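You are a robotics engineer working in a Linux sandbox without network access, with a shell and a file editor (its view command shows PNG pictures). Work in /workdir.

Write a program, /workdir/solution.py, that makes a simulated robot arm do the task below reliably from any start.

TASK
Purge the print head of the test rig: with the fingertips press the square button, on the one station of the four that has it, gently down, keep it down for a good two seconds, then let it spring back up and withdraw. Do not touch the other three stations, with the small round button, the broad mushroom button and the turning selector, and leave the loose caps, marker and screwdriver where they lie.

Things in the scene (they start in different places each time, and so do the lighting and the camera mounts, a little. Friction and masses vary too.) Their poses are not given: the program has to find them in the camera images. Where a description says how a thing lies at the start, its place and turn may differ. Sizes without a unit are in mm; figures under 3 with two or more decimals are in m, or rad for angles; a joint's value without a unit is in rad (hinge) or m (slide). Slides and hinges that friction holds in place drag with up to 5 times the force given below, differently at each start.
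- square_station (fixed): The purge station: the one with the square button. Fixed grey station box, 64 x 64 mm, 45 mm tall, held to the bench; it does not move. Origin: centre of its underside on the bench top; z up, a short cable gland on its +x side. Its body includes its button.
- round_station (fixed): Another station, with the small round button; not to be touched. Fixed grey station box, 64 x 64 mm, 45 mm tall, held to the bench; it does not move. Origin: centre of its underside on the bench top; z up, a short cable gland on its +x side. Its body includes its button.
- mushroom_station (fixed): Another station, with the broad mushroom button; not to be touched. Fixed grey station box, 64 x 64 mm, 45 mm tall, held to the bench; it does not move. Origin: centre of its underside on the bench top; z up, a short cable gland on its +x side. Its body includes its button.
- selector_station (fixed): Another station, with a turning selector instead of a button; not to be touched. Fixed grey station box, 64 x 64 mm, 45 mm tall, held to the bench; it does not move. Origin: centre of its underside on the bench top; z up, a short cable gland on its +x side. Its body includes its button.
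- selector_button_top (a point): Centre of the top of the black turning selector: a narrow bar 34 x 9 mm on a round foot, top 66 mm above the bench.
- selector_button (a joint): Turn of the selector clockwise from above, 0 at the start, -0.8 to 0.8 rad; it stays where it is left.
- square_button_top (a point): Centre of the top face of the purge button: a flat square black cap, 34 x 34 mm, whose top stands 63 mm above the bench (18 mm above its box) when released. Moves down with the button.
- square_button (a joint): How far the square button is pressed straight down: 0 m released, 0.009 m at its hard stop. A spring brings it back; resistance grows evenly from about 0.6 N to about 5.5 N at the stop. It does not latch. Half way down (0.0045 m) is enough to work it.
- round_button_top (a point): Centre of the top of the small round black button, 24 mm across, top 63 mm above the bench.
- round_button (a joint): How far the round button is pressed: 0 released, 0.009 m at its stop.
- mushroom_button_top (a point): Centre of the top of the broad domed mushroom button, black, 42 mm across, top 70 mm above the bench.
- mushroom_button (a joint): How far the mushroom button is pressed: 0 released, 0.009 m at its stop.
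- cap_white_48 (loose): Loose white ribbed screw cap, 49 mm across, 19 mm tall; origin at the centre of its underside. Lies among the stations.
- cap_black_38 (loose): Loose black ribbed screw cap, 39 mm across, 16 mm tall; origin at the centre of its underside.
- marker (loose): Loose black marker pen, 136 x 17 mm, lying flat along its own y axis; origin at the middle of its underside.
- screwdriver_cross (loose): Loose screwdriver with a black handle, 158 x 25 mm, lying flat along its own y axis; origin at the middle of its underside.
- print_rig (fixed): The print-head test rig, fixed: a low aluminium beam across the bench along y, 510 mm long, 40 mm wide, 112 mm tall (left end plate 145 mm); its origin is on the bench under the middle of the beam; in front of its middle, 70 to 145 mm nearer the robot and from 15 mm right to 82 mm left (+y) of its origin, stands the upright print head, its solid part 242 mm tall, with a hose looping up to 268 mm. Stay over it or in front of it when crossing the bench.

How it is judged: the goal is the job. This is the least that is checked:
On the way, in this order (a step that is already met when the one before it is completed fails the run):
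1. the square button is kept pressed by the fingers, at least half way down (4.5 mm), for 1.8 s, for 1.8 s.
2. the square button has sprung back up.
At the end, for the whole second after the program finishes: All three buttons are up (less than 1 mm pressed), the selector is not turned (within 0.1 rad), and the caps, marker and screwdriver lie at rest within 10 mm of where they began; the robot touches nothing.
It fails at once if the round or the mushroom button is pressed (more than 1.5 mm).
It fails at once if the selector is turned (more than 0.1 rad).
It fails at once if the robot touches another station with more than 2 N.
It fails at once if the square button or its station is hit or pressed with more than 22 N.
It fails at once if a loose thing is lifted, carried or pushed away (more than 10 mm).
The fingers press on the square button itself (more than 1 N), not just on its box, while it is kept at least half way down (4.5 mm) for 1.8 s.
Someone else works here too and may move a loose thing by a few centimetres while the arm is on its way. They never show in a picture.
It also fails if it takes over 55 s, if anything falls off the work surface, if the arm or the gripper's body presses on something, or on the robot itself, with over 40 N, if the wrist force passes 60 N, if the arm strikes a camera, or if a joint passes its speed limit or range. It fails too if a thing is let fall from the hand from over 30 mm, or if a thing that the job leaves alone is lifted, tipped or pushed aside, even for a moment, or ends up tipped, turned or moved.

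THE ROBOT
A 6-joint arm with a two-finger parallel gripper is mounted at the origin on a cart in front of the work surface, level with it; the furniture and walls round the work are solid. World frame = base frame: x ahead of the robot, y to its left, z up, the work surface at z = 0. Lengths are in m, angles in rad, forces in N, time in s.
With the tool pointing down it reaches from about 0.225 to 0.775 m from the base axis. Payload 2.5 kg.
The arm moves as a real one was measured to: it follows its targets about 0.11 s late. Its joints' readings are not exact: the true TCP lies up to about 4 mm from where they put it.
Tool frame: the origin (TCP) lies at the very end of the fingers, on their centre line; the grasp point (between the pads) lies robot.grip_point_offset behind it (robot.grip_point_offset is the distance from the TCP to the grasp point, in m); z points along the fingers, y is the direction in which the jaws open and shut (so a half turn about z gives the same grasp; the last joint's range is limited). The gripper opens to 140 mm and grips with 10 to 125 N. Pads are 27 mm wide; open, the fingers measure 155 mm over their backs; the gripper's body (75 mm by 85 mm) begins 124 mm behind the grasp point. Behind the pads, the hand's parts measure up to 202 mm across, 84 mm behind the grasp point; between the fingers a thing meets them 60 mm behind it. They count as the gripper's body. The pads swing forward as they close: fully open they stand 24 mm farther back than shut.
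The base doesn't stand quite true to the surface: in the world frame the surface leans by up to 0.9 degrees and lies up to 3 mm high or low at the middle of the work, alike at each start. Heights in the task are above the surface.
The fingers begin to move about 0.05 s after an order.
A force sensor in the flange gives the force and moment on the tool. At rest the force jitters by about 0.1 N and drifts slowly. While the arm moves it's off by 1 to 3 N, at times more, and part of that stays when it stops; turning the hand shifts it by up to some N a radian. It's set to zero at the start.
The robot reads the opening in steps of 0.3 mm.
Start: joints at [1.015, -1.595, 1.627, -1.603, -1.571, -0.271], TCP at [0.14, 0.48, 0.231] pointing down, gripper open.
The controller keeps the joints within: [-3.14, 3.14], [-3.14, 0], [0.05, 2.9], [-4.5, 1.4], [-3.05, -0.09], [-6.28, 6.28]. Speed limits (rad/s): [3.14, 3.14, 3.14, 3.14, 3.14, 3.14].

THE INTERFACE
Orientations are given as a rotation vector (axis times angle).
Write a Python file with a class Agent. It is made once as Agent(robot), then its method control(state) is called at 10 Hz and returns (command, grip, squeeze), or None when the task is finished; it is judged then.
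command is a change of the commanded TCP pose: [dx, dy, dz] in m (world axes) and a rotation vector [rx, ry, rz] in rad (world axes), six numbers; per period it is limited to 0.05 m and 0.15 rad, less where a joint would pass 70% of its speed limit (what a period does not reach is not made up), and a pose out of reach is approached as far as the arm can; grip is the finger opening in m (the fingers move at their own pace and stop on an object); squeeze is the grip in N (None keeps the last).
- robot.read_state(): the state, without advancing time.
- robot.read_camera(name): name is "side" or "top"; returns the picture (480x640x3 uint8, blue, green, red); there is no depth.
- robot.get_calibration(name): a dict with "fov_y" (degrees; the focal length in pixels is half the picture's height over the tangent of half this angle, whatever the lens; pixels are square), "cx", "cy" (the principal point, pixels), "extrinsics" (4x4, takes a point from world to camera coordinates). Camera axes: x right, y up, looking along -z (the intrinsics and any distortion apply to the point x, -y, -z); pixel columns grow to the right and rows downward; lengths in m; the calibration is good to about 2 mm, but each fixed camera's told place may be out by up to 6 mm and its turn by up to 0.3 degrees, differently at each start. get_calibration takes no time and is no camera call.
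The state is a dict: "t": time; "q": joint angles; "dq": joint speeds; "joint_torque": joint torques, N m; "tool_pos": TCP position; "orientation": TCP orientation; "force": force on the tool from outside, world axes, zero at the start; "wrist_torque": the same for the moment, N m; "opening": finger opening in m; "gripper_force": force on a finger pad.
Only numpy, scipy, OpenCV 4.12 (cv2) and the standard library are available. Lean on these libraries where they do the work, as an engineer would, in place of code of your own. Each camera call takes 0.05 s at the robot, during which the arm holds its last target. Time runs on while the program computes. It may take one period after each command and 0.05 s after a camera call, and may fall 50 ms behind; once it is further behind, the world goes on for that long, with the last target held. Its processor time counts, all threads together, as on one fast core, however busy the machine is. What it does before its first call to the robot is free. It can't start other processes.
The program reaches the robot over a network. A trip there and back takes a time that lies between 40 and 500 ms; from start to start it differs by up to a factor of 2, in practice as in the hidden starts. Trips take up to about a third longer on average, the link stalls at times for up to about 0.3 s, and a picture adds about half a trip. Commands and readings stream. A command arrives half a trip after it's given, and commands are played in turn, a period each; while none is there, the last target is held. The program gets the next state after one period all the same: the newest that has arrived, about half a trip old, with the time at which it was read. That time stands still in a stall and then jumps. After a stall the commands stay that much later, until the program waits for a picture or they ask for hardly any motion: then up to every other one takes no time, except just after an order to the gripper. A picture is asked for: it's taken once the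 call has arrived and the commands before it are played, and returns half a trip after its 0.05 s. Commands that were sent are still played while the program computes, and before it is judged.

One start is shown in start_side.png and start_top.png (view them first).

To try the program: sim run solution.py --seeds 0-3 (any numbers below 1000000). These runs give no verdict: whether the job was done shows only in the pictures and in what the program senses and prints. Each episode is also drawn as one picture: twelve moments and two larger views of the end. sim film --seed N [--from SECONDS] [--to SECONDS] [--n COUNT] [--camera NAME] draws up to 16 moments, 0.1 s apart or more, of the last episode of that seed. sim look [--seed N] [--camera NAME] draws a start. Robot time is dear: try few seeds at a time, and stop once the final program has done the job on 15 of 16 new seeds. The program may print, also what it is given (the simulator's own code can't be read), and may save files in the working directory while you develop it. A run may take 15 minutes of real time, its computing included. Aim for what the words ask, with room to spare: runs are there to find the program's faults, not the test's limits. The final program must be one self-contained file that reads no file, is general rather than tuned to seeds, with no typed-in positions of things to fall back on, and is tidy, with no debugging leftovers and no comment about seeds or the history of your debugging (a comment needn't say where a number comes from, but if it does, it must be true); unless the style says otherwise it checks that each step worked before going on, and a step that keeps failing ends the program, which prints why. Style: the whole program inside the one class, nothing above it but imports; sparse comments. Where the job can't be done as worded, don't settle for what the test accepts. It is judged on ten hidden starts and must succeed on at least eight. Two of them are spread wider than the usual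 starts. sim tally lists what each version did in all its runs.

View /workdir/start_side.png

View /workdir/start_top.png

```bash
cd /workdir; ls -la; sim --help; sim run --help; sim look --help; sim film --help; nproc
```

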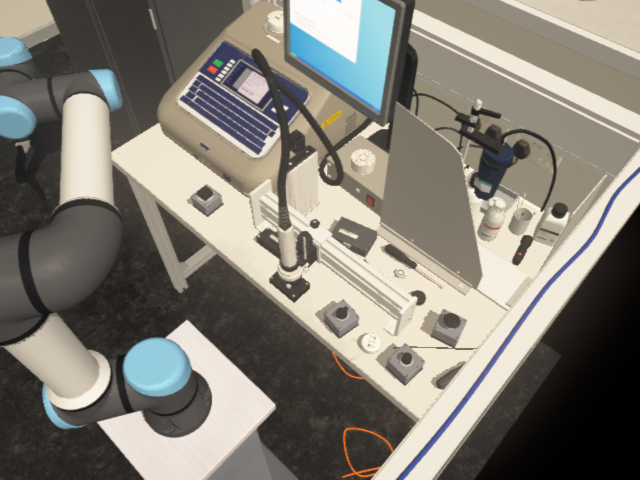

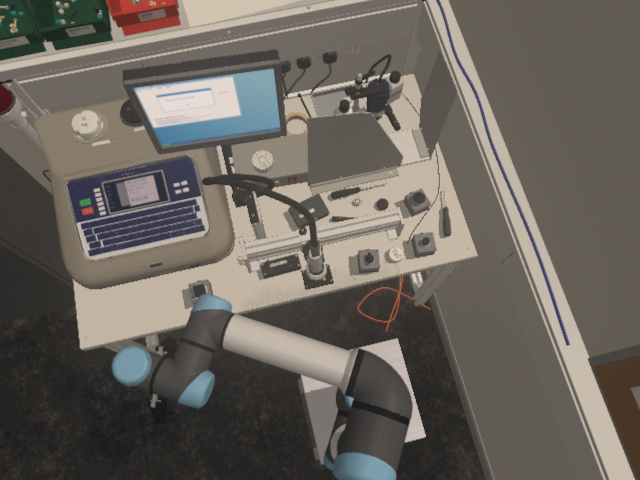

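```text
total 844
drwxr-xr-x  3 agent agent   4096 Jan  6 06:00 .
drwxr-xr-x 23 root  root    4096 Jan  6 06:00 ..
drwxr-xr-x  2 agent agent   4096 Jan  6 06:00 pics
-rw-r--r--  1 agent agent 408759 Jan  1  1970 start_side.png
-rw-r--r--  1 agent agent 440868 Jan  1  1970 start_top.png
usage: sim [-h] {run,look,film,tally} ...

positional arguments:
  {run,look,film,tally}

options:
  -h, --help            show this help message and exit
usage: sim run [-h] [--seeds SEEDS] [--film] program

positional arguments:
  program

options:
  -h, --help     show this help message and exit
  --seeds SEEDS
  --film
usage: sim look [-h] [--seed SEED] [--camera CAMERA]

options:
  -h, --help       show this help message and exit
  --seed SEED
  --camera CAMERA
usage: sim film [-h] [--seed SEED] [--from START] [--to STOP] [--n N]
                [--camera CAMERA]

options:
  -h, --help       show this help message and exit
  --seed SEED
  --from START
  --to STOP
  --n N
  --camera CAMERA
4
```

```bash
cd /workdir; for s in 0 1 2 3; do sim look --seed $s; done; sim look --seed 0 --camera top; ls -la pics; sim tally; python3 -c "import cv2,scipy,sys;print(cv2.__version__,scipy.__version__,sys.version)"; pip list 2>/dev/null
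```

```text
picture: /workdir/pics/look_1.png
picture: /workdir/pics/look_2.png
picture: /workdir/pics/look_3.png
picture: /workdir/pics/look_4.png
picture: /workdir/pics/look_5.png
total 2040
drwxr-xr-x 2 agent agent   4096 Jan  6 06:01 .
drwxr-xr-x 3 agent agent   4096 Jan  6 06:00 ..
-rw-r--r-- 1 agent agent 395554 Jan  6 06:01 look_1.png
-rw-r--r-- 1 agent agent 406153 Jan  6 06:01 look_2.png
-rw-r--r-- 1 agent agent 405589 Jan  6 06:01 look_3.png
-rw-r--r-- 1 agent agent 407950 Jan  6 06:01 look_4.png
-rw-r--r-- 1 agent agent 451826 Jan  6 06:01 look_5.png
no runs yet
4.12.0 1.16.1 3.13.15 (main, Aug  5 2026, 12:25:43) [GCC 15.3.0]
```

```bash
cd /workdir; python3 -c "
import cv2,numpy as np
a=[cv2.imread(f'pics/look_{i}.png') for i in range(1,5)]
print(a[0].shape)
cv2.imwrite('m.png',np.vstack([np.hstack(a[:2]),np.hstack(a[2:])]))"
```

View /workdir/m.png

```text
(480, 640, 3)
```

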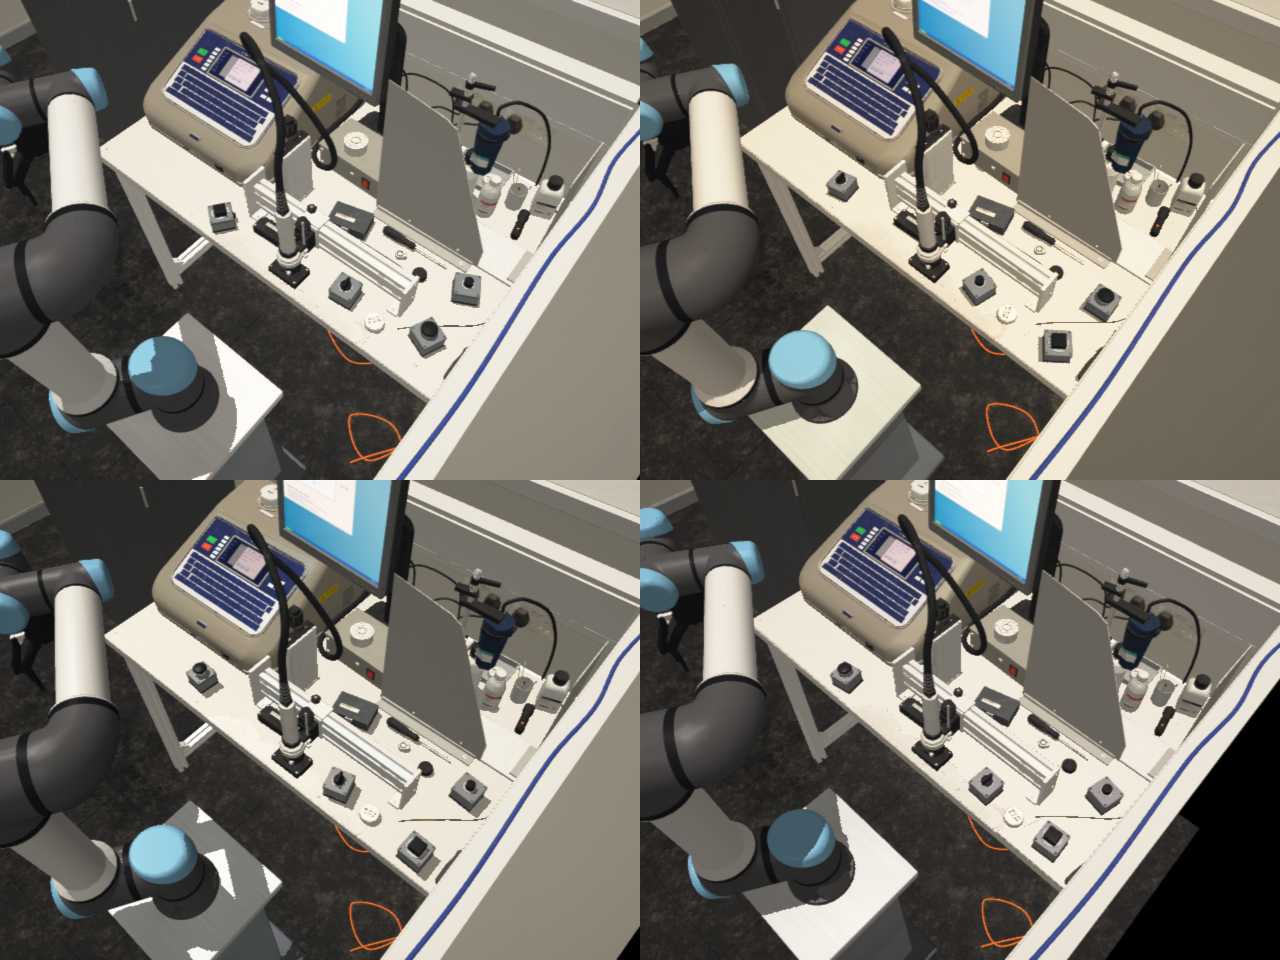

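```bash
cd /workdir; mkdir -p data; cat > probe.py <<'E'
import numpy as np, pickle, os, time
class Agent:
    def __init__(s, r):
        s.r=r
    def control(s, st):
        d={'st':st}
        for n in ('side','top'):
            d[n]=[s.r.read_camera(n) for _ in range(2)]
            d[n+'_cal']=s.r.get_calibration(n)
        print(st, d['side_cal'], d['top_cal'], s.r.grip_point_offset, s.r.read_state()['t'])
        pickle.dump(d,open(f'/workdir/data/p_{time.time():.3f}.pkl','wb'))
        return None
E
sim run probe.py --seeds 0-3; ls data pics
```

```text
seed 0: ran (1.97 s)
  peaks (forces smoothed over 0.04 s; joint_speed as a share of its limit): {'wrist_N': 0.02, 'joint_speed': 0.0}
  printed:
    {'t': 0.0, 'q': array([ 1.014696, -1.5945  ,  1.6272  , -1.6035  , -1.5708  , -0.271308]), 'dq': array([ 0.00047678, -0.00031574, -0.00033433, -0.00094545, -0.00056505,
            0.00018177]), 'joint_torque': array([-3.02270184e-01, -2.20691496e+01, -2.37392469e+01, -2.67016734e+00,
           -1.94615835e-02,  2.63750719e-03]), 'tool_pos': array([0.14048089, 0.47986829, 0.23119886]), 'orientation': array([2.51421294e+00, 1.88369971e+00, 7.47142744e-06]), 'force': array([0., 0., 0.]), 'wrist_torque': array([-4.73592192e-05, -6.66359344e-04,  4.03087697e-04]), 'gripper_force': 0.0, 'opening': 0.140007} {'fov_y': 47.671847827375785, 'cx': 324.7100879497797, 'cy': 234.49824585760805, 'extrinsics': array([[ 0.63382133, -0.7731685 , -0.02193155, -0.30773018],
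           [ 0.64132887,  0.50946936,  0.57370572, -0.36944068],
           [-0.43239774, -0.37769226,  0.81876782, -1.22532406],
           [ 0.        ,  0.        ,  0.        ,  1.        ]])} {'fov_y': 46.30455504516055, 'cx': 315.2665446462208, 'cy': 238.83180428684202, 'extrinsics': array([[-0.23016747, -0.97313693,  0.00523918,  0.15583863],
           [ 0.91907331, -0.21560429,  0.32987731, -0.49552779],
           [-0.31988621,  0.08074221,  0.94400927, -1.66714259],
           [ 0.        ,  0.        ,  0.        ,  1.        ]])} 0.0188 0.6333
seed 1: ran (2.0 s)
  peaks (forces smoothed over 0.04 s; joint_speed as a share of its limit): {'wrist_N': 0.02, 'joint_speed': 0.0}
  printed:
    {'t': 0.0, 'q': array([ 1.014696, -1.5945  ,  1.6272  , -1.6035  , -1.5708  , -0.271296]), 'dq': array([ 6.61396335e-05, -2.62649165e-05, -2.46747985e-04, -7.23025407e-04,
            5.77637697e-04,  6.99905723e-04]), 'joint_torque': array([-3.00845687e-01, -2.20777635e+01, -2.37359957e+01, -2.66919180e+00,
           -1.22026607e-02,  6.12713677e-03]), 'tool_pos': array([0.14048089, 0.47986829, 0.23119886]), 'orientation': array([2.51422424e+00, 1.88368462e+00, 7.47144712e-06]), 'force': array([0., 0., 0.]), 'wrist_torque': array([0.00772348, 0.00514869, 0.00291029]), 'gripper_force': 0.0, 'opening': 0.140007} {'fov_y': 47.671847827375785, 'cx': 324.7100879497797, 'cy': 234.49824585760805, 'extrinsics': array([[ 0.64281206, -0.76592759, -0.0121481 , -0.32231573],
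           [ 0.64382228,  0.53160505,  0.55035347, -0.35643721],
           [-0.41507292, -0.36159507,  0.83484339, -1.24479634],
           [ 0.        ,  0.        ,  0.        ,  1.        ]])} {'fov_y': 46.30455504516055, 'cx': 315.2665446462208, 'cy': 238.83180428684202, 'extrinsics': array([[-0.28149654, -0.95954552, -0.00566459,  0.15981505],
           [ 0.9104748 , -0.26895557,  0.31416323, -0.46025118],
           [-0.30297745,  0.0832784 ,  0.94935208, -1.67110912],
           [ 0.        ,  0.        ,  0.        ,  1.        ]])} 0.0188 0.6583
seed 2: ran (1.97 s)
  peaks (forces smoothed over 0.04 s; joint_speed as a share of its limit): {'wrist_N': 0.02, 'joint_speed': 0.0}
  printed:
    {'t': 0.0, 'q': array([ 1.014708, -1.5945  ,  1.6272  , -1.6035  , -1.5708  , -0.271296]), 'dq': array([-7.91217699e-06, -3.97018025e-04,  6.37959915e-04, -4.84058365e-04,
            2.89903218e-04, -2.54871895e-04]), 'joint_torque': array([-3.02246586e-01, -2.20835539e+01, -2.37395036e+01, -2.67029829e+00,
           -1.88655285e-02, -4.72189965e-03]), 'tool_pos': array([0.14047513, 0.47986997, 0.23119886]), 'orientation': array([2.51421294e+00, 1.88369971e+00, 7.47146680e-06]), 'force': array([0., 0., 0.]), 'wrist_torque': array([-0.00011856,  0.00112205,  0.00084613]), 'gripper_force': 0.0, 'opening': 0.140007} {'fov_y': 47.671847827375785, 'cx': 324.7100879497797, 'cy': 234.49824585760805, 'extrinsics': array([[ 0.65670431, -0.75389762, -0.01943776, -0.31332953],
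           [ 0.6204336 ,  0.52543523,  0.58221986, -0.39825168],
           [-0.42872088, -0.39440613,  0.812799  , -1.23119671],
           [ 0.        ,  0.        ,  0.        ,  1.        ]])} {'fov_y': 46.30455504516055, 'cx': 315.2665446462208, 'cy': 238.83180428684202, 'extrinsics': array([[-0.25657662, -0.96648669, -0.00848043,  0.15646653],
           [ 0.91355812, -0.24537151,  0.32435225, -0.48075431],
           [-0.31556298,  0.07547384,  0.94589836, -1.69546017],
           [ 0.        ,  0.        ,  0.        ,  1.        ]])} 0.0188 0.6333
seed 3: ran (1.97 s)
  peaks (forces smoothed over 0.04 s; joint_speed as a share of its limit): {'wrist_N': 0.02, 'joint_speed': 0.0}
  printed:
    {'t': 0.0, 'q': array([ 1.014696, -1.5945  ,  1.6272  , -1.6035  , -1.5708  , -0.271296]), 'dq': array([-0.00010571,  0.00016575,  0.00032533, -0.00036585, -0.00018722,
           -0.00011542]), 'joint_torque': array([-3.07744567e-01, -2.20932823e+01, -2.37409835e+01, -2.66292859e+00,
           -1.57657179e-02, -9.32095225e-04]), 'tool_pos': array([0.14048089, 0.47986829, 0.23119886]), 'orientation': array([2.51422424e+00, 1.88368462e+00, 7.47144712e-06]), 'force': array([0., 0., 0.]), 'wrist_torque': array([-0.00608027,  0.00095234,  0.00463514]), 'gripper_force': 0.0, 'opening': 0.140007} {'fov_y': 47.671847827375785, 'cx': 324.7100879497797, 'cy': 234.49824585760805, 'extrinsics': array([[ 0.67670489, -0.73613118,  0.01346765, -0.32923057],
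           [ 0.59577433,  0.55824282,  0.5774235 , -0.36051857],
           [-0.43257766, -0.38272163,  0.81633371, -1.23827087],
           [ 0.        ,  0.        ,  0.        ,  1.        ]])} {'fov_y': 46.30455504516055, 'cx': 315.2665446462208, 'cy': 238.83180428684202, 'extrinsics': array([[-0.23530139, -0.97191863,  0.00272718,  0.14196262],
           [ 0.92197115, -0.22231937,  0.31708563, -0.48364389],
           [-0.30757513,  0.07712506,  0.94839299, -1.6899883 ],
           [ 0.        ,  0.        ,  0.        ,  1.        ]])} 0.0188 0.6333
4 run
data:
p_1799215321.553.pkl
p_1799215322.198.pkl
p_1799215322.204.pkl
p_1799215322.718.pkl

pics:
look_1.png
look_2.png
look_3.png
look_4.png
look_5.png
```

```bash
cd /workdir; cat > util.py <<'E'
import numpy as np, cv2, pickle, glob
def P(cal):
    f=240/np.tan(np.radians(cal['fov_y'])/2)
    K=np.array([[f,0,cal['cx']],[0,f,cal['cy']],[0,0,1]])
    return K@np.diag([1,-1,-1.])@np.array(cal['extrinsics'])[:3]
def rect(img,cal,z,x0=0.2,x1=0.95,y0=-0.6,y1=0.7,res=0.001):
    X,Y=np.meshgrid(np.arange(x1,x0,-res),np.arange(y1,y0,-res),indexing='ij')
    p=np.stack([X,Y,np.full_like(X,z),np.ones_like(X)],-1)@P(cal).T
    return cv2.remap(img,(p[...,0]/p[...,2]).astype('f'),(p[...,1]/p[...,2]).astype('f'),cv2.INTER_CUBIC)
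def load(pat='data/p_*.pkl'): return [pickle.load(open(f,'rb')) for f in sorted(glob.glob(pat))]
E
python3 -c "
from util import *
D=load();d=D[0]
for n in ('side','top'):
  E=d[n+'_cal']['extrinsics'];print(-E[:3,:3].T@E[:3,3], (d[n][0].astype(float)-d[n][1]).std())
o=[]
for n in ('side','top'):
  r=rect(d[n][0],d[n+'_cal'],0.063)
  for y in np.arange(-0.5,0.7,0.1): cv2.putText(r,'%.1f'%y,(int((0.7-y)*1000),740),0,0.5,(0,0,255)); cv2.line(r,(int((0.7-y)*1000),720),(int((0.7-y)*1000),750),(0,0,255))
  for x in np.arange(0.3,0.95,0.1): cv2.putText(r,'-%.1f'%x,(0,int((0.95-x)*1000)+4),0,0.5,(0,0,255))
  o.append(r)
cv2.imwrite('m.png',np.vstack(o))"
```

View /workdir/m.png

```text
[-0.07498616 -0.51255445  1.22649506] 0.6251889632908159
[-0.05568181  0.1612223   1.76099363] 1.5833531934061473
```

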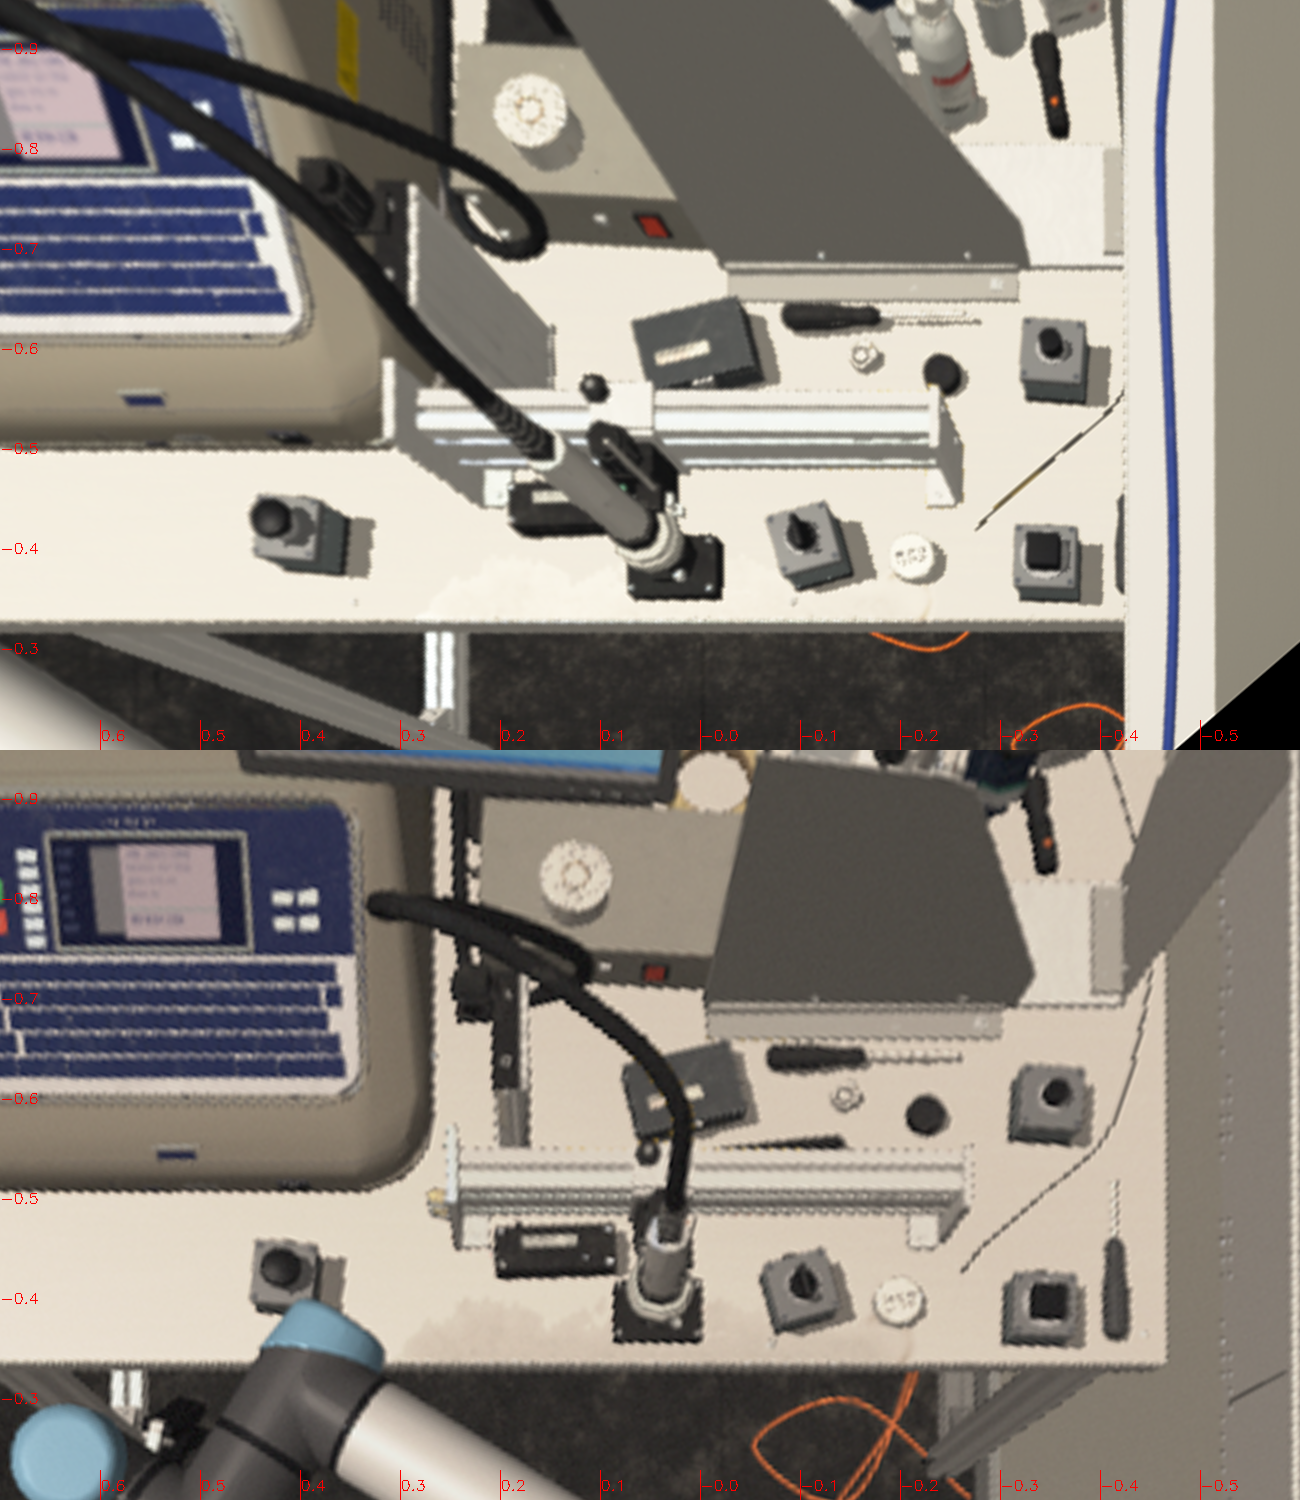

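```bash
cd /workdir; python3 -c "
from util import *
D=load()
rows=[]
for d in D:
  row=[]
  for (x,y) in [(0.42,0.38),(0.42,-0.1),(0.40,-0.345),(0.61,-0.35)]:
    for n in ('side','top'):
      r=rect(d[n][0],d[n+'_cal'],0.063,x-0.08,x+0.08,y-0.08,y+0.08,0.0008)[:200,:200]
      row.append(r)
  rows.append(np.hstack(row))
cv2.imwrite('m.png',np.vstack(rows))
d=D[0]
def tri(a,b):
  X=cv2.triangulatePoints(P(d['side_cal']),P(d['top_cal']),np.array(a,float),np.array(b,float));return (X[:3]/X[3]).ravel()
cv2.imwrite('m2.png',cv2.resize(np.hstack([d['side'][0],d['top'][0]]),None,fx=1.5,fy=1.5,interpolation=cv2.INTER_CUBIC))
"
```

View /workdir/m.png

View /workdir/m2.png

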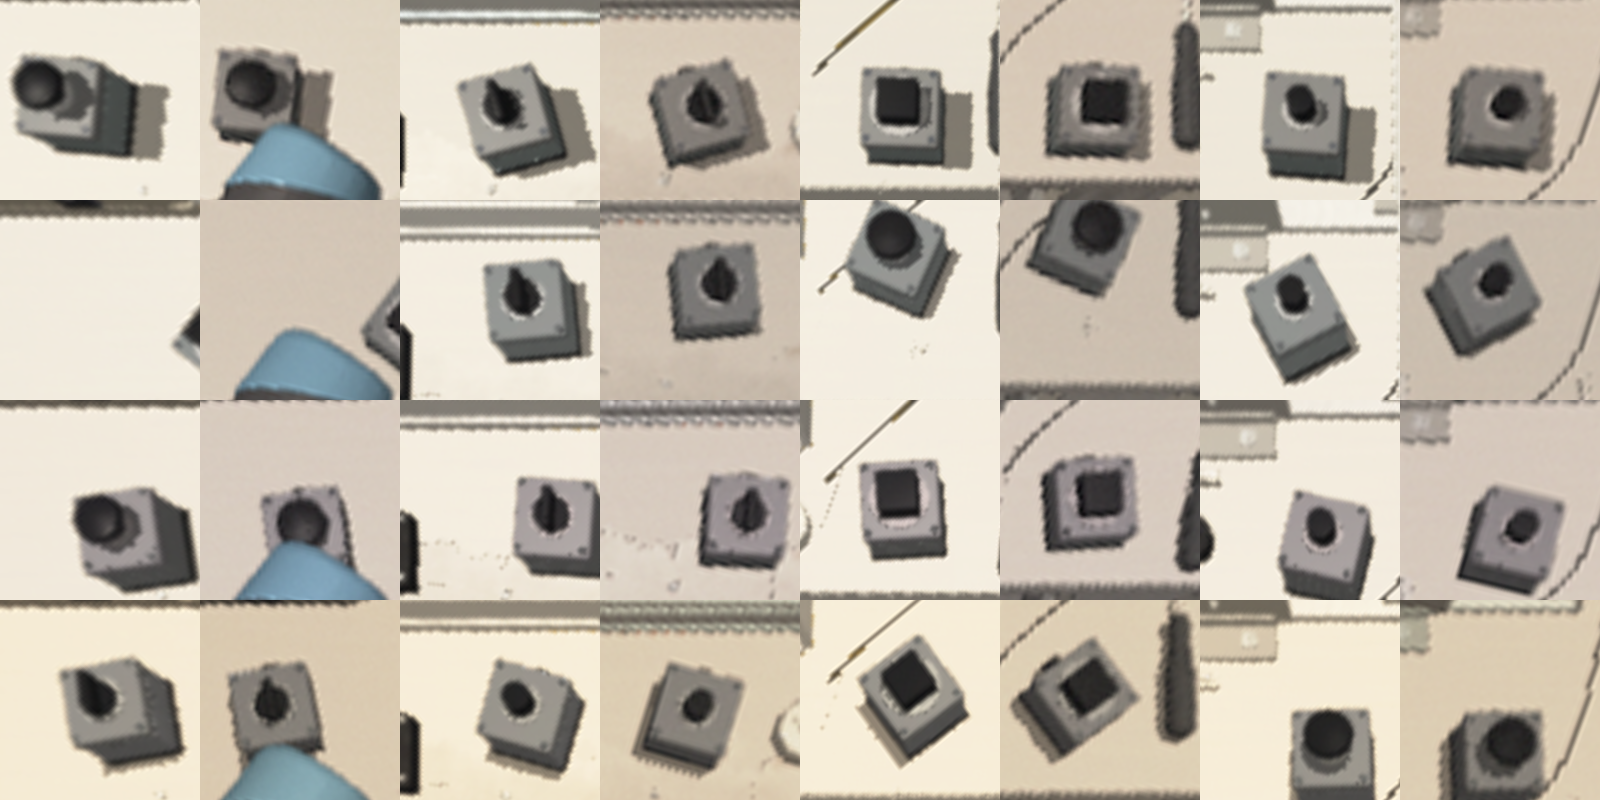

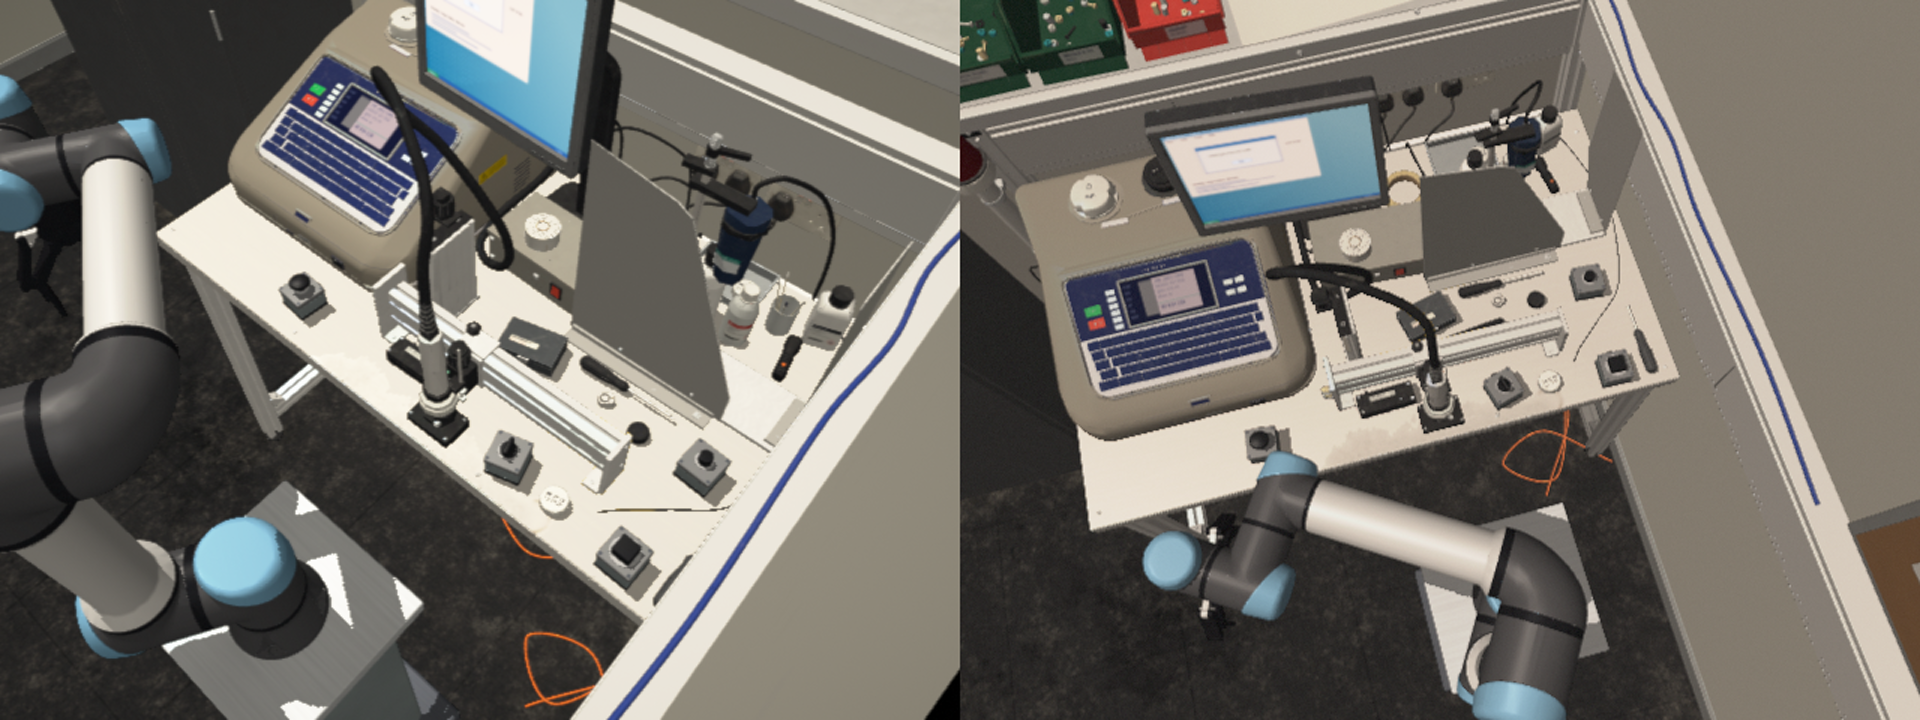

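```bash
cd /workdir; mkdir -p looks; for s in $(seq 0 39); do for c in side top; do f=$(sim look --seed $s --camera $c | awk '{print $2}'); mv $f looks/${s}_$c.png; done; done; python3 -c "
from util import *
D=load();d=D[0]
def tri(a,b):
  X=cv2.triangulatePoints(P(d['side_cal']),P(d['top_cal']),np.array(a,float)/1.5,(np.array(b,float)-[960,0])/1.5);return (X[:3]/X[3]).ravel().round(3)
print('hose top',tri((378,72),(1274,273)))
print('head top',tri((430,340),(1436,372)))
print('plate tl',tri((593,141),(1421,177)),'bl',tri((573,326),(1424,281)),'r',tri((725,410),(1560,250)), tri((690,216),(1522,172)))
print('kbd',tri((259,148),(1095,398)),tri((390,231),(1284,358)))
ims=[cv2.imread(f'looks/{s}_top.png')[160:350,140:500] for s in range(4,40)]
cv2.imwrite('m.png',np.vstack([np.hstack(ims[i:i+5]) for i in range(0,35,5)]))
"
```

View /workdir/m.png

```text
hose top [0.568 0.273 0.517]
head top [0.414 0.044 0.243]
plate tl [ 0.713 -0.009  0.452] bl [ 0.713 -0.007  0.012] r [ 0.7   -0.322  0.05 ] [ 0.687 -0.19   0.437]
kbd [0.589 0.715 0.124] [0.569 0.321 0.153]
```

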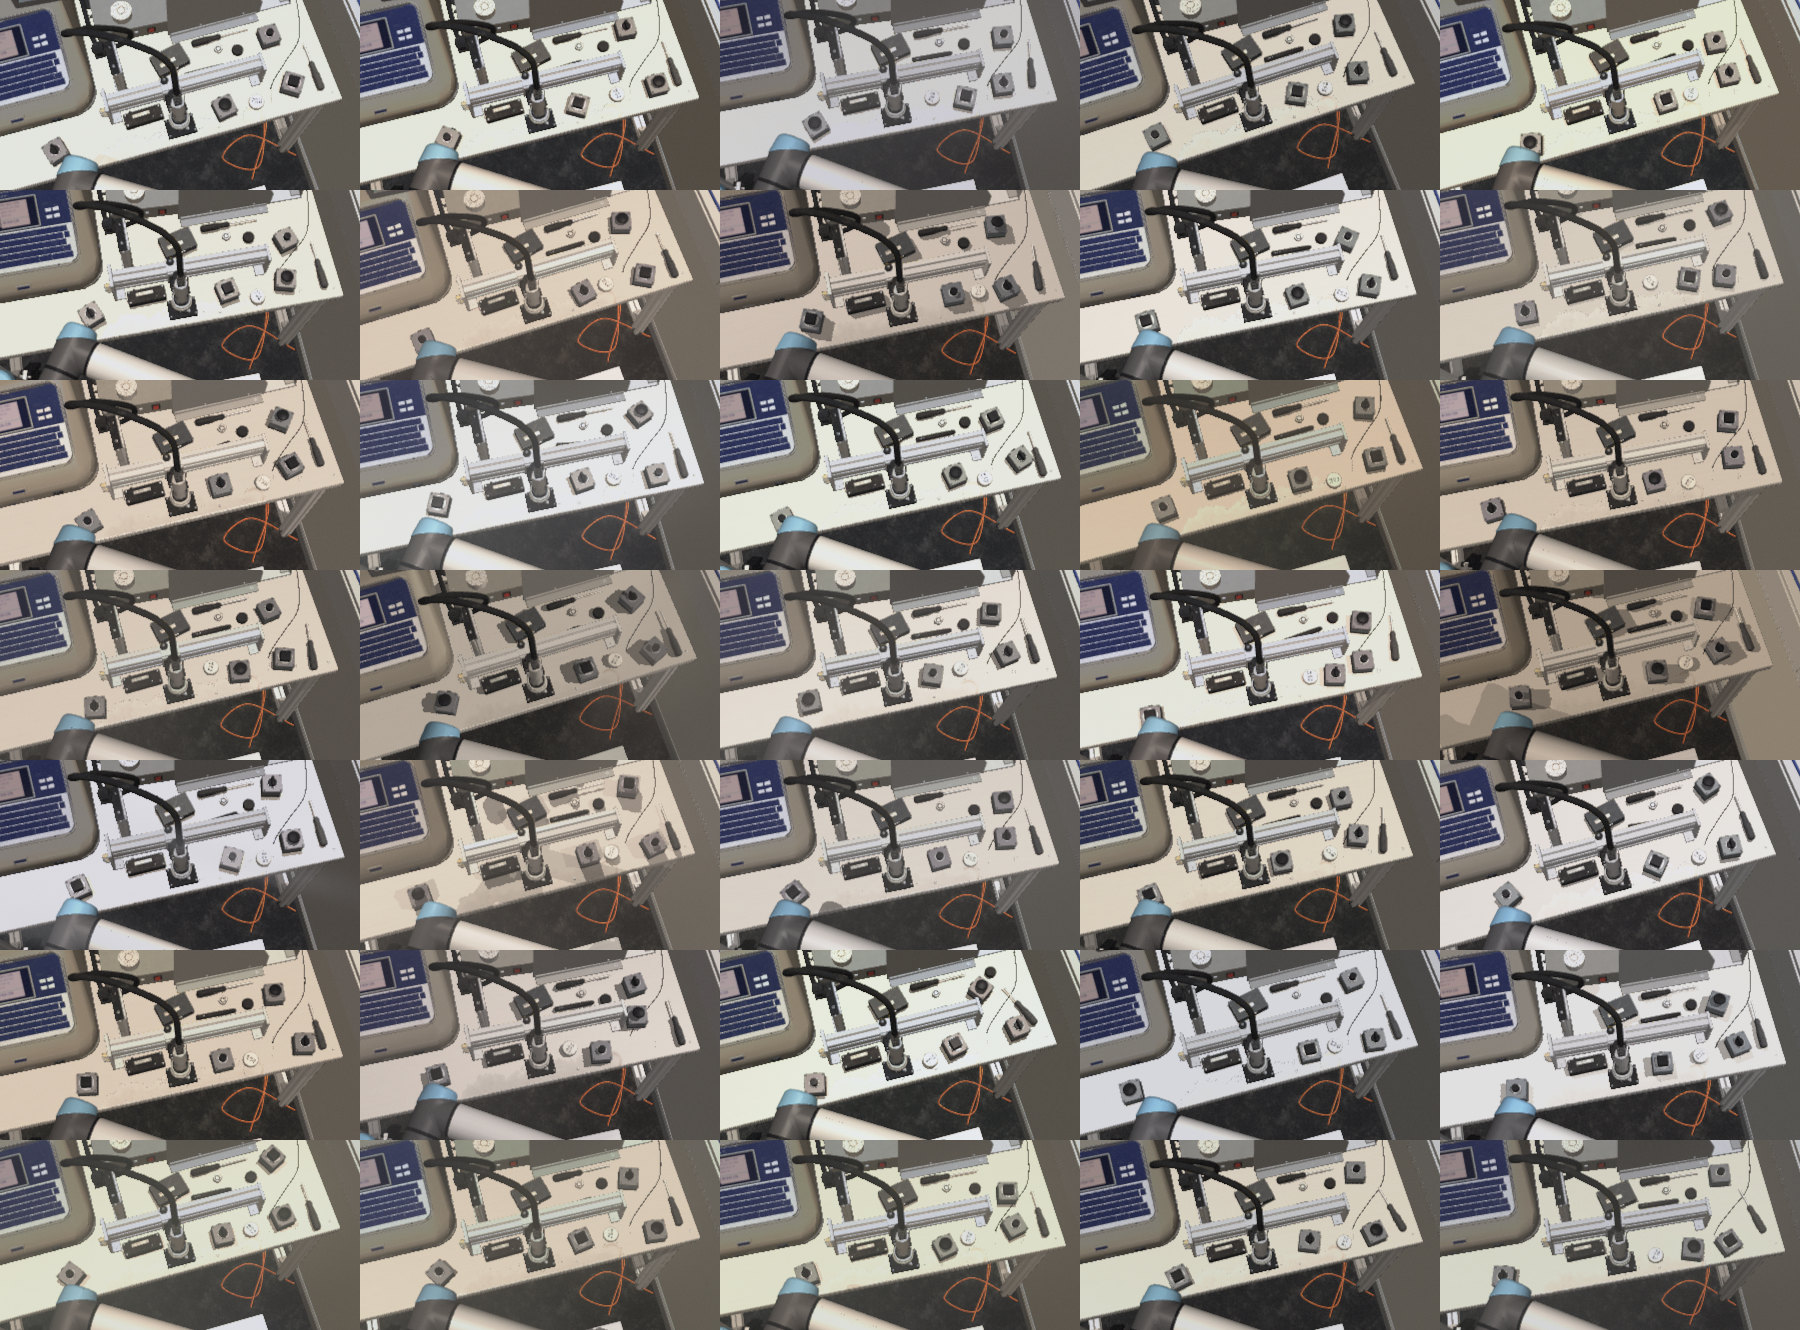

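```bash
cd /workdir; cat > reg.py <<'E'
from util import *
from scipy.optimize import least_squares
from scipy.spatial.transform import Rotation as R
D=load(); ref=D[0]
sift=cv2.SIFT_create(contrastThreshold=0.02); out=[]
def feats(im): return sift.detectAndCompute(cv2.equalizeHist(cv2.cvtColor(im,6)),None)
for s in range(40):
    e={}
    for n in ('side','top'):
        im=cv2.imread(f'looks/{s}_{n}.png'); cal=ref[n+'_cal']
        k0,d0=feats(ref[n][0]);k1,d1=feats(im)
        m=[a for a,b in cv2.BFMatcher().knnMatch(d0,d1,2) if a.distance<.75*b.distance]
        a=np.array([k0[i.queryIdx].pt for i in m]);b=np.array([k1[i.trainIdx].pt for i in m])
        H=P(cal); H=np.c_[H[:,:2],H[:,3]+0.08*H[:,2]]
        w=cv2.perspectiveTransform(a[None],np.linalg.inv(H))[0]
        ok=(w[:,0]>.33)&(w[:,0]<.9)&(w[:,1]>-.45)&(w[:,1]<.7)
        X=np.c_[w,np.full(len(w),.08),np.ones(len(w))][ok]; b=b[ok]
        def mk(p):
            T=np.eye(4);T[:3,:3]=R.from_rotvec(p[:3]).as_matrix();T[:3,3]=p[3:]
            return dict(cal,extrinsics=T@cal['extrinsics'])
        def f(p):
            u=X@P(mk(p)).T; return np.r_[(u[:,:2]/u[:,2:]-b).ravel(),p[3:]*50]
        p=least_squares(f,np.zeros(6),loss='soft_l1').x
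        p=least_squares(f,p,loss='cauchy').x
        e[n]=[im];e[n+'_cal']=mk(p)
    pickle.dump(e,open(f'data/l_{s:02d}.pkl','wb'))
E
python3 reg.py; cat > cand.py <<'E'
from util import *
from scipy import ndimage as ni
D=load()+load('data/l_*')
res=.003
g=np.arange(-17,18)*res; r=np.hypot(*np.meshgrid(g,g))
T=np.interp(r,[0.011,0.019,0.031,0.047],[.15,.5,.5,1]).astype('f')
rows=[]
for d in D:
    S=[]
    for n in ('side','top'):
        im=rect(cv2.cvtColor(d[n][0],6),d[n+'_cal'],0.045,.25,.85,-.6,.75,res).astype('f')
        S.append(np.pad(cv2.matchTemplate(im,T,cv2.TM_CCOEFF_NORMED),17))
    s=cv2.GaussianBlur(S[0]+S[1],(0,0),1)/2
    pk=np.argwhere((s==ni.maximum_filter(s,15))&(s>.2)); pk=pk[np.argsort(-s[tuple(pk.T)])][:7]
    print(' '.join('(%.2f %.2f|%.2f)'%(.85-i*res,.75-j*res,s[i,j]) for i,j in pk))
d=D[0]
def tri(a,b):
  X=cv2.triangulatePoints(P(d['side_cal']),P(d['top_cal']),np.array(a,float),np.array(b,float));return (X[:3]/X[3]).ravel().round(3)
# wall edges: intersect back-projected planes
def plane(n,a,b): return P(d[n+'_cal']).T@np.cross(np.r_[a,1],np.r_[b,1])
A=plane('side',(960/1.5,200/1.5),(570/1.5,720/1.5)); B=plane('top',((1586-960)/1.5,0),((1875-960)/1.5,720/1.5))
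for x in (0.2,.5,.8): print(x,np.linalg.solve([A[1:3],B[1:3]],[-A[3]-A[0]*x,-B[3]-B[0]*x]))
E
python3 cand.py
```

```text
(0.39 -0.35|0.74) (0.41 -0.11|0.69) (0.43 0.42|0.65) (0.60 -0.35|0.64) (0.59 -0.24|0.60) (0.44 0.17|0.56) (0.39 0.02|0.51)
(0.45 -0.34|0.74) (0.42 -0.12|0.68) (0.40 0.29|0.65) (0.62 -0.34|0.63) (0.44 0.17|0.52) (0.57 -0.23|0.50) (0.50 -0.24|0.50)
(0.40 -0.34|0.74) (0.41 -0.14|0.70) (0.40 0.38|0.64) (0.58 -0.37|0.63) (0.59 -0.25|0.55) (0.44 0.16|0.54) (0.72 -0.30|0.50)
(0.41 -0.34|0.63) (0.57 -0.37|0.60) (0.42 0.40|0.60) (0.48 0.04|0.56) (0.41 -0.10|0.56) (0.72 -0.29|0.53) (0.44 0.15|0.51)
(0.46 -0.34|0.77) (0.43 -0.11|0.73) (0.62 -0.34|0.66) (0.40 0.29|0.65) (0.44 0.17|0.57) (0.59 -0.23|0.55) (0.65 -0.11|0.50)
(0.41 -0.34|0.75) (0.58 -0.36|0.71) (0.42 -0.10|0.70) (0.42 0.40|0.65) (0.44 0.17|0.59) (0.65 -0.11|0.52) (0.58 -0.23|0.51)
(0.39 -0.35|0.74) (0.41 -0.11|0.69) (0.43 0.42|0.65) (0.60 -0.35|0.64) (0.59 -0.24|0.60) (0.44 0.17|0.56) (0.39 0.02|0.51)
(0.41 -0.33|0.74) (0.41 -0.13|0.70) (0.59 -0.36|0.65) (0.41 0.39|0.60) (0.59 -0.24|0.57) (0.44 0.17|0.56) (0.65 -0.11|0.49)
(0.41 -0.11|0.78) (0.43 -0.34|0.73) (0.60 -0.32|0.68) (0.42 0.43|0.64) (0.50 -0.24|0.56) (0.44 0.17|0.53) (0.58 -0.21|0.50)
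(0.41 -0.35|0.75) (0.41 -0.09|0.72) (0.62 -0.31|0.64) (0.41 0.33|0.60) (0.50 -0.24|0.55) (0.44 0.17|0.52) (0.58 -0.22|0.51)
(0.40 -0.19|0.73) (0.42 -0.31|0.68) (0.41 0.29|0.66) (0.58 -0.36|0.64) (0.44 0.17|0.55) (0.51 -0.24|0.55) (0.58 -0.23|0.54)
(0.60 -0.33|0.76) (0.42 -0.10|0.75) (0.43 -0.31|0.73) (0.43 0.34|0.62) (0.44 0.17|0.52) (0.50 -0.23|0.52) (0.58 -0.23|0.51)
(0.41 -0.12|0.71) (0.44 -0.34|0.66) (0.56 -0.34|0.60) (0.40 0.33|0.60) (0.57 -0.25|0.56) (0.50 -0.24|0.55) (0.44 0.17|0.54)
(0.42 -0.30|0.72) (0.42 -0.11|0.71) (0.55 -0.34|0.60) (0.42 0.32|0.58) (0.44 0.17|0.56) (0.58 -0.23|0.52) (0.51 -0.24|0.51)
(0.40 -0.33|0.78) (0.60 -0.32|0.74) (0.40 -0.12|0.74) (0.41 0.40|0.61) (0.45 0.17|0.60) (0.40 -0.42|0.49) (0.65 -0.11|0.48)
(0.62 -0.33|0.70) (0.41 -0.30|0.69) (0.43 0.32|0.66) (0.42 -0.14|0.66) (0.44 0.17|0.61) (0.41 -0.41|0.57) (0.64 -0.11|0.55)
(0.41 -0.09|0.78) (0.40 -0.33|0.74) (0.57 -0.30|0.67) (0.42 0.38|0.64) (0.44 0.17|0.54) (0.39 0.02|0.49) (0.73 -0.29|0.48)
(0.42 -0.19|0.76) (0.62 -0.34|0.73) (0.40 -0.30|0.71) (0.43 0.33|0.67) (0.44 0.17|0.59) (0.59 -0.24|0.58) (0.65 -0.11|0.50)
(0.42 -0.09|0.74) (0.43 -0.32|0.74) (0.59 -0.34|0.74) (0.44 0.17|0.61) (0.40 0.33|0.58) (0.58 -0.22|0.58) (0.44 -0.42|0.53)
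(0.61 -0.34|0.70) (0.42 -0.10|0.68) (0.39 -0.33|0.63) (0.44 0.35|0.61) (0.50 -0.24|0.56) (0.44 0.17|0.54) (0.58 -0.22|0.53)
(0.42 -0.14|0.76) (0.58 -0.31|0.68) (0.43 -0.36|0.66) (0.44 0.17|0.55) (0.41 0.42|0.51) (0.50 -0.23|0.50) (0.39 0.02|0.50)
(0.41 -0.09|0.77) (0.41 -0.34|0.75) (0.58 -0.36|0.68) (0.43 0.34|0.62) (0.44 0.17|0.58) (0.50 -0.24|0.53) (0.58 -0.23|0.53)
(0.42 -0.07|0.76) (0.58 -0.36|0.72) (0.45 -0.34|0.69) (0.43 0.44|0.60) (0.58 -0.23|0.58) (0.44 0.17|0.58) (0.50 -0.24|0.50)
(0.41 -0.16|0.80) (0.42 -0.31|0.76) (0.59 -0.31|0.69) (0.40 0.31|0.67) (0.44 0.17|0.57) (0.39 -0.41|0.54) (0.58 -0.22|0.50)
(0.44 0.34|0.75) (0.41 -0.11|0.72) (0.59 -0.34|0.65) (0.41 -0.34|0.65) (0.45 0.17|0.63) (0.58 -0.22|0.59) (0.75 0.05|0.52)
(0.59 -0.32|0.71) (0.44 -0.33|0.70) (0.43 -0.08|0.69) (0.42 0.32|0.69) (0.44 0.17|0.53) (0.50 -0.24|0.51) (0.73 -0.29|0.48)
(0.56 -0.33|0.74) (0.40 -0.20|0.72) (0.42 -0.30|0.66) (0.40 0.40|0.58) (0.44 0.17|0.53) (0.39 0.02|0.50) (0.44 -0.41|0.48)
(0.41 -0.11|0.75) (0.58 -0.32|0.71) (0.43 -0.32|0.68) (0.44 0.17|0.59) (0.43 0.33|0.59) (0.40 0.57|0.53) (0.39 0.02|0.51)
(0.42 -0.32|0.71) (0.40 -0.12|0.61) (0.42 0.36|0.61) (0.62 -0.31|0.61) (0.50 -0.24|0.55) (0.44 0.17|0.53) (0.31 0.69|0.50)
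(0.61 -0.34|0.72) (0.40 -0.35|0.71) (0.43 0.41|0.70) (0.42 -0.14|0.64) (0.64 -0.11|0.60) (0.44 0.17|0.59) (0.50 -0.24|0.50)
(0.45 -0.33|0.73) (0.58 -0.35|0.72) (0.43 -0.10|0.71) (0.42 0.36|0.67) (0.57 -0.26|0.62) (0.44 0.17|0.57) (0.39 0.02|0.50)
(0.44 -0.31|0.67) (0.42 -0.06|0.66) (0.58 -0.30|0.64) (0.41 0.38|0.61) (0.44 0.17|0.57) (0.40 -0.40|0.50) (0.65 -0.11|0.48)
(0.41 -0.10|0.71) (0.62 -0.34|0.69) (0.40 -0.34|0.69) (0.44 0.37|0.59) (0.44 0.17|0.57) (0.50 -0.24|0.54) (0.65 -0.11|0.50)
(0.59 -0.31|0.74) (0.41 -0.10|0.72) (0.41 -0.36|0.70) (0.43 0.33|0.66) (0.44 0.17|0.59) (0.58 -0.22|0.51) (0.65 -0.11|0.49)
(0.49 -0.30|0.68) (0.59 -0.32|0.65) (0.39 -0.15|0.64) (0.43 0.37|0.64) (0.44 0.17|0.59) (0.54 0.37|0.48) (0.65 -0.10|0.48)
(0.41 -0.15|0.68) (0.58 -0.29|0.64) (0.41 -0.36|0.57) (0.40 0.30|0.56) (0.44 0.17|0.54) (0.39 0.02|0.50) (0.65 -0.11|0.49)
(0.41 -0.13|0.75) (0.39 -0.34|0.72) (0.61 -0.34|0.66) (0.43 0.44|0.65) (0.57 -0.24|0.55) (0.50 -0.24|0.54) (0.44 0.17|0.52)
(0.41 -0.09|0.78) (0.58 -0.31|0.76) (0.43 -0.34|0.73) (0.41 0.38|0.63) (0.44 0.17|0.58) (0.39 0.02|0.48) (0.50 -0.23|0.48)
(0.42 -0.31|0.78) (0.41 -0.11|0.73) (0.62 -0.34|0.71) (0.42 0.38|0.63) (0.44 0.17|0.54) (0.39 -0.41|0.53) (0.58 -0.25|0.53)
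(0.40 -0.34|0.78) (0.42 -0.10|0.76) (0.59 -0.31|0.71) (0.42 0.34|0.60) (0.44 0.17|0.56) (0.50 -0.24|0.53) (0.39 0.02|0.50)
(0.41 -0.10|0.77) (0.55 -0.34|0.70) (0.43 -0.33|0.68) (0.41 0.34|0.60) (0.58 -0.24|0.58) (0.44 0.17|0.55) (0.50 -0.24|0.55)
(0.40 -0.33|0.78) (0.42 -0.12|0.75) (0.62 -0.33|0.68) (0.40 0.31|0.66) (0.50 -0.24|0.56) (0.44 0.17|0.53) (0.60 -0.24|0.53)
(0.40 -0.19|0.79) (0.40 -0.31|0.75) (0.62 -0.33|0.67) (0.41 0.40|0.59) (0.50 -0.24|0.56) (0.58 -0.23|0.51) (0.39 0.02|0.51)
(0.43 -0.10|0.75) (0.43 -0.31|0.73) (0.59 -0.32|0.69) (0.42 0.35|0.66) (0.44 0.17|0.55) (0.43 -0.41|0.55) (0.58 -0.23|0.52)
0.2 [-0.44867579  0.37068792]
0.5 [-0.4482528   0.37242417]
0.8 [-0.4478298   0.37416042]
```

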